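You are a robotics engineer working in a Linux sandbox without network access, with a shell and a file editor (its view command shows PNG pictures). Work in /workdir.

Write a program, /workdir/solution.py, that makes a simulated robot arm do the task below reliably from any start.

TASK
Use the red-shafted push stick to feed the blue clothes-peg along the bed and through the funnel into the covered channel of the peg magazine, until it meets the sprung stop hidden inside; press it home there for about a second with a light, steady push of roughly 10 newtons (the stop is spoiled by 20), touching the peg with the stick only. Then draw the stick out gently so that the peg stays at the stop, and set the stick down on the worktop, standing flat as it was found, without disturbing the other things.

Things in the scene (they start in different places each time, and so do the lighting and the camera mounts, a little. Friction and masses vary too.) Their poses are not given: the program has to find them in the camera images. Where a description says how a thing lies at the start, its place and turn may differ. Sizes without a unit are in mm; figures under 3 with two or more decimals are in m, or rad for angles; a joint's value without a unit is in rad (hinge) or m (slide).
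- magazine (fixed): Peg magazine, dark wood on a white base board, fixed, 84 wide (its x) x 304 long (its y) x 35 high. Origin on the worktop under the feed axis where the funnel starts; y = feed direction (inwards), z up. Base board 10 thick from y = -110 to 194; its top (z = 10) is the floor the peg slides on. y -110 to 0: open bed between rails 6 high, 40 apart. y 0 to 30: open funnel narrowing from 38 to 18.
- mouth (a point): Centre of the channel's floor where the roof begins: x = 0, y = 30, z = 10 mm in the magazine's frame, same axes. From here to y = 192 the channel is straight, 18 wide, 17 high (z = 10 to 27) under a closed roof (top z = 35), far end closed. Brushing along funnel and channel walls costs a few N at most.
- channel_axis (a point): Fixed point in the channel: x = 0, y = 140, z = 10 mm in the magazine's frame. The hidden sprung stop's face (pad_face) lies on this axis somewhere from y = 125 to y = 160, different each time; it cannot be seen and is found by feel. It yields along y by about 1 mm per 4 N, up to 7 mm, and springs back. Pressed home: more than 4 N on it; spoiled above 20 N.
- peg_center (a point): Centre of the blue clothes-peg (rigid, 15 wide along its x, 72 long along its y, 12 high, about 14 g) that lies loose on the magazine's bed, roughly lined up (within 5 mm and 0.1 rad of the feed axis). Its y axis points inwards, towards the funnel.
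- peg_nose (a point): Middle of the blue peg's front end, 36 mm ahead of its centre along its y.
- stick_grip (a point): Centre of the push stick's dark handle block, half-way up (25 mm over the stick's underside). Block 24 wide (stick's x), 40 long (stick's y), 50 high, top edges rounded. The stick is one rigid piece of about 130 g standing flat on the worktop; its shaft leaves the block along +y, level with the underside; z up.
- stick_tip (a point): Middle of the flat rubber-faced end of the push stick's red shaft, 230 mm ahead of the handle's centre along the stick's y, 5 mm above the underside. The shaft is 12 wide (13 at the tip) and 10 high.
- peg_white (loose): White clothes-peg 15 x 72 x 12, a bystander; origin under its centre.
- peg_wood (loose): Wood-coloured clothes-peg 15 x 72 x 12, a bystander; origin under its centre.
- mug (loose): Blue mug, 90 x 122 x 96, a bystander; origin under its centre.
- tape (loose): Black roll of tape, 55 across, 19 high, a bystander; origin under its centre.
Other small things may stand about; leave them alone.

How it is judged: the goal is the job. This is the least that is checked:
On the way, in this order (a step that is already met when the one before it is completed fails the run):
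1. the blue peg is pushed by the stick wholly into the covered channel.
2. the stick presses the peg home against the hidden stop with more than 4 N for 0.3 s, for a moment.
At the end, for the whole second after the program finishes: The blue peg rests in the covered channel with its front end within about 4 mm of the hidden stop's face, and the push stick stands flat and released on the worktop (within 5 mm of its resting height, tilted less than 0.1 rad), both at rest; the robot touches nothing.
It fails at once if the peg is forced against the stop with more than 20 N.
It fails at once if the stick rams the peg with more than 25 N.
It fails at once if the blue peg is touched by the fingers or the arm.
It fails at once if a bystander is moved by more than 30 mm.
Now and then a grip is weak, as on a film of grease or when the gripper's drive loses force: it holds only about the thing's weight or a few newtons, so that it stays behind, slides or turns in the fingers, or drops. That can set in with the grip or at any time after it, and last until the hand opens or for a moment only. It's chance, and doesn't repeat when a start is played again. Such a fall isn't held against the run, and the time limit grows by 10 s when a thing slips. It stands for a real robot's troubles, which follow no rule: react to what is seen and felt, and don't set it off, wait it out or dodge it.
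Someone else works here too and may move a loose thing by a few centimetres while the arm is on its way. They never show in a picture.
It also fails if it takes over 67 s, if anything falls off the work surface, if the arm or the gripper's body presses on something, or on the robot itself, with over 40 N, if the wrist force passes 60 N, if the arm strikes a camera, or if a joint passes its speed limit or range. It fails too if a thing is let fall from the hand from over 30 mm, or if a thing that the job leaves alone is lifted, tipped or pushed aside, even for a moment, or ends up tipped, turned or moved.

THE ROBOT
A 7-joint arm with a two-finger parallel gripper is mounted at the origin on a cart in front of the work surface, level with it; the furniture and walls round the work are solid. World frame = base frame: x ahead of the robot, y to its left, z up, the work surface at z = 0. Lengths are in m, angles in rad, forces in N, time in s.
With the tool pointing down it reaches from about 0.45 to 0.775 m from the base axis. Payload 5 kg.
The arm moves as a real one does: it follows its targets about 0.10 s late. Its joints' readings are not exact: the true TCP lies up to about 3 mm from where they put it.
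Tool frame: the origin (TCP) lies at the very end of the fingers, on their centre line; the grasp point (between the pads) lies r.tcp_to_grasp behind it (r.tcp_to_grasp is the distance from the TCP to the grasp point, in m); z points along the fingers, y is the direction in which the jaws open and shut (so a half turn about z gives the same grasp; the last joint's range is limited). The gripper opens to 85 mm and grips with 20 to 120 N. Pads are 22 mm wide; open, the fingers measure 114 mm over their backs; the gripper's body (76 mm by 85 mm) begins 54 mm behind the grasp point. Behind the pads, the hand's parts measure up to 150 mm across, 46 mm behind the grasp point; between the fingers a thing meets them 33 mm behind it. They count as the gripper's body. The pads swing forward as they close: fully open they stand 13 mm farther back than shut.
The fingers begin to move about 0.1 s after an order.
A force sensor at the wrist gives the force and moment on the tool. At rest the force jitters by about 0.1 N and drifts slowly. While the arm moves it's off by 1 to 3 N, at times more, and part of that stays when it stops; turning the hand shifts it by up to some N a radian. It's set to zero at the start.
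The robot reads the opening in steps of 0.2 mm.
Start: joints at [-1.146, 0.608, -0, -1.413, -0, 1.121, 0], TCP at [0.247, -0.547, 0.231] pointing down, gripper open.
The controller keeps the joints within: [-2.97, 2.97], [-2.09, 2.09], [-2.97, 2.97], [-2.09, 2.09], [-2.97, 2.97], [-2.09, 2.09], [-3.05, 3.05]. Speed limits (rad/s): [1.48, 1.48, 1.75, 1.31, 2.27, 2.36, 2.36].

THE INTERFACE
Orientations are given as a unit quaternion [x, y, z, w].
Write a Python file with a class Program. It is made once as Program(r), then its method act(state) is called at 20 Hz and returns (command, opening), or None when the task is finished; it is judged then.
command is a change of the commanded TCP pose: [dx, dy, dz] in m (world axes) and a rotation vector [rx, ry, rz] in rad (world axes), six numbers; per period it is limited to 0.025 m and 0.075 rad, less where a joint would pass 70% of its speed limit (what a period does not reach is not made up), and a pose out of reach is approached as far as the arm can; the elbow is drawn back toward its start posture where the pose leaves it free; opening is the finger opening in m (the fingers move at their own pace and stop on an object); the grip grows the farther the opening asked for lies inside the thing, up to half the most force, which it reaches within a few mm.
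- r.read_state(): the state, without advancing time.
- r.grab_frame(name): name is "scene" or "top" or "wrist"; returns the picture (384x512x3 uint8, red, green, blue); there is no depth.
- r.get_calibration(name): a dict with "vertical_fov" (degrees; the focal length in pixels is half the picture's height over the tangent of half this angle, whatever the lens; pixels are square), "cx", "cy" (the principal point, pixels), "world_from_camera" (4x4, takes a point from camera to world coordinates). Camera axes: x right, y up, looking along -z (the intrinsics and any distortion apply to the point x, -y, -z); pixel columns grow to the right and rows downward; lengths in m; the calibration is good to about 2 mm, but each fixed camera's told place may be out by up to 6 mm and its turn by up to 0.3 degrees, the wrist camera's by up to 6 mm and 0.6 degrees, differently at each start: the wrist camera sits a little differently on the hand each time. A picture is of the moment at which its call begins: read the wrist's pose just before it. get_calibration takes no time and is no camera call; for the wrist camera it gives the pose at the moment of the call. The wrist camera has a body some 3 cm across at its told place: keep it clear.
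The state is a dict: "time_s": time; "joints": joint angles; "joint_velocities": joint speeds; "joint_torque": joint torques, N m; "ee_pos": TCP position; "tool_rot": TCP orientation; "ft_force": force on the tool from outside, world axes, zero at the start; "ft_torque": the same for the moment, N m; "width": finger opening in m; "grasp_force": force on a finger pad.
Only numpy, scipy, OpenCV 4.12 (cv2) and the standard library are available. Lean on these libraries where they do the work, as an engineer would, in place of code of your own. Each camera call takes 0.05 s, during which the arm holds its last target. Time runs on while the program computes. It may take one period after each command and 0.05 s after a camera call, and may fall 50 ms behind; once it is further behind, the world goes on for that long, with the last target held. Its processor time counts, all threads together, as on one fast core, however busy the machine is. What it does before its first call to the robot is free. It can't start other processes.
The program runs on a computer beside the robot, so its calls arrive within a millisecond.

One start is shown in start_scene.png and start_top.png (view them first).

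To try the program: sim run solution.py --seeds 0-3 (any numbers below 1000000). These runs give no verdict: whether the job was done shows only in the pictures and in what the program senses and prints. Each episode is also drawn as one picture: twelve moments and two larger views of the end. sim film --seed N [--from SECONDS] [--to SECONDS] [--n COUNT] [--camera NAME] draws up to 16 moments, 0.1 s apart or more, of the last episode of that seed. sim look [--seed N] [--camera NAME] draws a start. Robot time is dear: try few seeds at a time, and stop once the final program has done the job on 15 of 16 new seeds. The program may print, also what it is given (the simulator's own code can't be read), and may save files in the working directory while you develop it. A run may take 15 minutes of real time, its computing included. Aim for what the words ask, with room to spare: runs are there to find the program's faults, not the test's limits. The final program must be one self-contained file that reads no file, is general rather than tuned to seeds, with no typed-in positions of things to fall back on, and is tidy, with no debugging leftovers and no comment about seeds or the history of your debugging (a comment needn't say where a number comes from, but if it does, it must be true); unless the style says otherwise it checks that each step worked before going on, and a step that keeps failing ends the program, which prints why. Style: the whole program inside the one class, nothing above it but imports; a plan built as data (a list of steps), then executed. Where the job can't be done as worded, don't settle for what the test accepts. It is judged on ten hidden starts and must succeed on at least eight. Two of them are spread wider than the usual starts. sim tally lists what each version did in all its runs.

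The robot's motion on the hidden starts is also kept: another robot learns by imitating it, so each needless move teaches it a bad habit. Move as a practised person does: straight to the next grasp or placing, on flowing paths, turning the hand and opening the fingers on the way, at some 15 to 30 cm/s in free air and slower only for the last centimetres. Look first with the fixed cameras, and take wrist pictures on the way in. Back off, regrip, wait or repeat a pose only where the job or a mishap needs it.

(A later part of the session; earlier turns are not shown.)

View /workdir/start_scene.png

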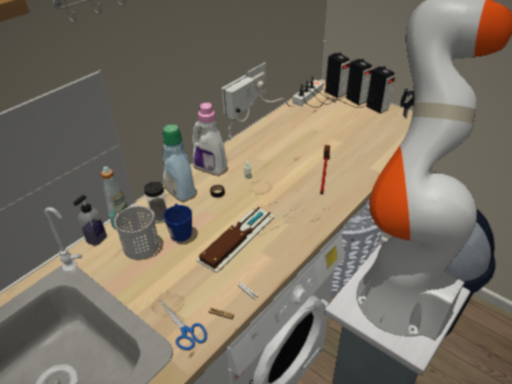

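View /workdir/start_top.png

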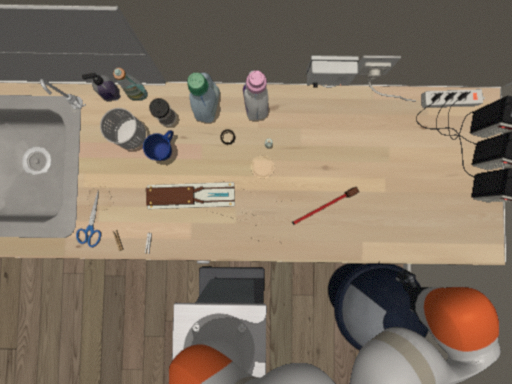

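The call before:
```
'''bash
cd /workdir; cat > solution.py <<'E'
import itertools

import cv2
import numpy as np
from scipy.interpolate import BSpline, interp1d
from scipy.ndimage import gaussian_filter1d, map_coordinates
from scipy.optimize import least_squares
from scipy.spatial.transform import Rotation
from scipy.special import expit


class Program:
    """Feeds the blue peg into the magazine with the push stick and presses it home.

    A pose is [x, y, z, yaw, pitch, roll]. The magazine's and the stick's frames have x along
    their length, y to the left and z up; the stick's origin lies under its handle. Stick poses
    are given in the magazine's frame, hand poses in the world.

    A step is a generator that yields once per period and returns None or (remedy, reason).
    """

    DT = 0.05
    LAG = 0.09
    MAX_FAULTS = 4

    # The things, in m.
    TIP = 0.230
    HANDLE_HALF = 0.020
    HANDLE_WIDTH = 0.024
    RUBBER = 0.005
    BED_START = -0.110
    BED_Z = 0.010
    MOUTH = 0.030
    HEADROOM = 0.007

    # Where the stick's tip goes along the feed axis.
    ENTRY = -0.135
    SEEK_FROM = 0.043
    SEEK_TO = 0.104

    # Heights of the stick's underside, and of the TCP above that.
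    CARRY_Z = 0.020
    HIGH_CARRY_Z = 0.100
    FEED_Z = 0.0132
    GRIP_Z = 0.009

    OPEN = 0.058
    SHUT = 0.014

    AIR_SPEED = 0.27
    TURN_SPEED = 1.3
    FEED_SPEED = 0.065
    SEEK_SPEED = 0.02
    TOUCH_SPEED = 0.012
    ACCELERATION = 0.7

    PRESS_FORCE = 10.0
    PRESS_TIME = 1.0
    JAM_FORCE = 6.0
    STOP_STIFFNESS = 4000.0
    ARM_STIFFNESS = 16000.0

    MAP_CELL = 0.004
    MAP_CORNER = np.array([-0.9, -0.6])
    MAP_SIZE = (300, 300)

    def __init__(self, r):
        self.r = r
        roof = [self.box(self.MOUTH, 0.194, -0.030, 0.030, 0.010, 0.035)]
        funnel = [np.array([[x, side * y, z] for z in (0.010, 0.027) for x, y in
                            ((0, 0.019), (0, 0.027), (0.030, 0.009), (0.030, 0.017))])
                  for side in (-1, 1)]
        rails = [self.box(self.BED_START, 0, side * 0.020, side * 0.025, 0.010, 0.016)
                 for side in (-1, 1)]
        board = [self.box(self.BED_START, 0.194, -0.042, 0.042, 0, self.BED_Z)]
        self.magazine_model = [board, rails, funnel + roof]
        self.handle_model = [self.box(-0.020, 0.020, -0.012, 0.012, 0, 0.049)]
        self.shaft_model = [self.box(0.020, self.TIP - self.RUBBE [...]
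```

View /workdir/m.png

View /workdir/m2.png

```text
10 [0.5819 0.192  1.4452] [-0.0029  0.0003 -0.0383] 0.91 [-0.2646 -0.0608  2.5306] 0.0009157894736842136 [0.543 0.049 0.024] -3.1 0.72 0.02 0.049
11 [0.4452 0.0083 1.3556] [-0.0026  0.0004 -0.0406] 0.93 [-0.4279 -0.1477  0.2227] -0.0034434782608695636 [0.618 0.053 0.031] -3.1 0.3 0.02 0.046
12 [0.5835 0.2092 1.4034] [ 0.0026 -0.0006  0.0071] 0.88 [-0.5586  0.0327 -0.7055] -0.003296137339055793 [0.638 0.042 0.023] -3.1 0.36 0.02 0.04
13 [0.5386 0.1918 1.4874] [0.0021 0.0019 0.0039] 0.93 [-0.5999  0.0179 -0.0567] -0.0035050847457627106 [0.625 0.041 0.025] -3.1 0.4 0.02 0.037
14 [ 0.5923 -0.014   1.755 ] [0.003  0.0014 0.0097] 0.94 [-0.3928  0.0908  0.0065] 0.0004849557522123918 [0.654 0.041 0.024] -3.1 0.26 0.02 0.038
15 [0.4841 0.1276 1.3788] [-0.0033 -0.0012 -0.0174] 0.92 [-0.3311 -0.2037  0.767 ] -0.00015339233038347971 [0.632 0.043 0.023] -3.1 0.34 0.02 0.038
16 [ 0.5513 -0.0171  1.5112] [ 0.0027 -0.0012  0.0276] 0.9 [-0.3195  0.1464 -1.6124] 0.003493087557603688 [0.648 0.041 0.025] 0.0 0.47 0.02 0.037
17 [0.5779 0.0824 1.537 ] [-0.0021 -0.0036 -0.0338] 0.94 [-0.3751  0.1432 -1.543 ] -0.0017942073170731689 [0.626 0.047 0.024] 0.0 0.53 0.02 0.037
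18 [0.5376 0.1648 1.3962] [ 0.0015  0.0019 -0.    ] 0.9 [-0.3303 -0.0112 -2.7356] -0.00021153846153845746 [0.649 0.05  0.03 ] 0.0 0.77 0.02 0.052
19 [0.5722 0.135  1.3982] [-0.0011  0.0031  0.0019] 0.9 [-0.6275 -0.0553  0.5131] 0.0012866666666666686 [0.626 0.041 0.022] -3.1 0.44 0.02 0.037
20 [0.5381 0.065  1.602 ] [ 0.0001 -0.003   0.0312] 0.87 [-0.205  -0.0255  2.4812] -0.0017417840375586816 [0.571 0.038 0.025] -3.1 0.7 0.02 0.051
21 [0.5484 0.0812 1.3706] [-0.0037  0.0003 -0.0256] 0.91 [-0.3802 -0.04    0.1417] -0.003907942238267147 [0.546 0.037 0.025] -3.1 0.21 0.02 0.036
22 [ 0.5096 -0.028   1.6257] [-0.0004 -0.0025 -0.0324] 0.9 [-0.1717 -0.0669  3.1106] 0.004235611510791368 [0.592 0.046 0.025] 0.0 0.86 0.02 0.048
23 [0.5239 0.1861 1.3778] [-0.0045 -0.0025 -0.0185] 0.91 [-0.399   0.0182 -2.6715] -0.0016580406654343807 [0.552 0.042 0.026] 0.0 0.8 0.02 0.05
24 [0.4974 0.0251 1.5773] [ 0.0014 -0.0009  0.0065] 0.92 [-0.563   0.0103 -0.3617] -0.0017170087976539593 [0.525 0.039 0.026] -3.1 0.3 0.02 0.036
25 [0.5109 0.1496 1.497 ] [ 0.002  -0.0005  0.0135] 0.89 [-0.2372 -0.0171 -2.6905] 0.0024761904761904756 [0.548 0.036 0.025] 0.0 0.76 0.02 0.048
26 [0.5228 0.0909 1.6682] [-0.0013  0.0009  0.0101] 0.91 [-0.3078 -0.0946  2.9004] -0.0004103448275862044 [0.536 0.044 0.025] 0.0 0.97 0.02 0.052
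27 [0.491  0.1285 1.4777] [ 0.0021  0.0007 -0.0058] 0.91 [-0.4094 -0.1711  0.5774] 0.0021334661354581695 [0.606 0.032 0.021] -3.1 0.31 0.02 0.037
28 [0.5774 0.0794 1.3921] [ 0.0007 -0.0032 -0.0042] 0.93 [-0.2637 -0.1616  2.8921] -0.00020159999999999623 [0.549 0.043 0.023] 0.0 0.96 0.02 0.048
29 [0.4793 0.0478 1.4672] [-0.0028 -0.0023 -0.0163] 0.91 [-0.3062  0.0499 -2.0402] 0.0036042065009560253 [0.566 0.045 0.023] 0.0 0.61 0.02 0.037
30 [0.5239 0.1436 1.599 ] [ 0.0039 -0.0024  0.0282] 0.92 [-0.2353  0.0222 -2.8494] 0.0005358851674641188 [0.568 0.039 0.025] 0.0 0.81 0.02 0.047
31 [0.5704 0.0246 1.5592] [-0.0036 -0.0014 -0.0116] 0.91 [-0.3562  0.0653  0.0505] -0.004206231454005933 [0.517 0.036 0.02 ] -3.1 0.39 0.02 0.034
32 [0.5329 0.0726 1.4991] [0.0009 0.0028 0.0155] 0.92 [-0.266  -0.0824  1.9345] -0.0026183074265975805 [0.566 0.046 0.023] -3.1 0.55 0.02 0.038
33 [0.5362 0.1088 1.4721] [ 0.0011  0.0031 -0.0115] 0.91 [-0.4885 -0.0232 -0.173 ] 0.003175862068965519 [0.604 0.049 0.028] -3.1 0.24 0.02 0.038
34 [0.6123 0.1383 1.5996] [ 0.0023 -0.0017  0.0288] 0.92 [-0.3111  0.1706 -2.8491] 0.0012655786350148392 [0.534 0.038 0.025] 0.0 0.83 0.02 0.053
35 [0.5646 0.044  1.7634] [ 0.0045 -0.0025  0.0181] 0.93 [-0.2305 -0.0601  2.3619] -0.0021089108910891073 [0.53  0.039 0.018] -3.1 0.7 0.02 0.039
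36 [0.5565 0.1022 1.5381] [ 0.0035 -0.0019  0.0546] 0.92 [-0.2598  0.0222 -2.7674] 0.0018035714285714287 [0.532 0.042 0.024] 0.0 0.79 0.02 0.053
37 [0.5233 0.0059 1.6453] [-0.0021 -0.     -0.0128] 0.92 [-0.1977 -0.0157  2.7563] 0.0018451730418943546 [0.585 0.04  0.028] 0.0 0.98 0.02 0.052
38 [0.5691 0.111  1.6302] [-0.0012 -0.0012 -0.0279] 0.91 [-0.5905  0.1776 -0.8735] 0.0006098726114649698 [0.581 0.033 0.022] -3.1 0.46 0.02 0.037
39 [0.5753 0.0416 1.5021] [ 0.0035 -0.0007  0.0186] 0.89 [-0.1876 -0.1456  2.4094] -0.003387417218543045 [0.572 0.039 0.017] -3.1 0.69 0.02 0.035
40 [0.57   0.028  1.3533] [-0.0032 -0.0004 -0.043 ] 0.92 [-0.2593 -0.1459  2.6824] -0.0004461279461279444 [0.56  0.046 0.023] -3.1 0.78 0.02 0.053
41 [0.4862 0.0967 1.7123] [-0.0044  0.0016 -0.033 ] 0.92 [-0.1969 -0.0796  2.6941] 0.0006868686868686906 [0.625 0.046 0.025] 0.0 1.02 0.02 0.052
42 [0.5857 0.0517 1.6333] [-0.0017 -0.0018 -0.0248] 0.9 [-0.3788  0.0604  1.8619] 0.0025944827586206892 [0.593 0.041 0.028] -3.1 0.61 0.02 0.038
43 [0.4764 0.0544 1.7443] [-0.0027 -0.0021 -0.001 ] 0.92 [-0.3938 -0.0362  1.4408] 4.104477611940535e-05 [0.594 0.046 0.023] -3.1 0.49 0.02 0.038
44 [0.4984 0.0754 1.5957] [0.0024 0.0014 0.0249] 0.92 [-0.4005  0.0599 -0.2857] -0.0030938722294654494 [0.591 0.039 0.025] -3.1 0.19 0.02 0.036
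45 [0.4926 0.05   1.722 ] [-0.0004  0.0031 -0.0234] 0.91 [-0.2787  0.0615 -2.5982] 0.000736000000000004 [0.571 0.046 0.028] 0.0 0.74 0.02 0.054
```

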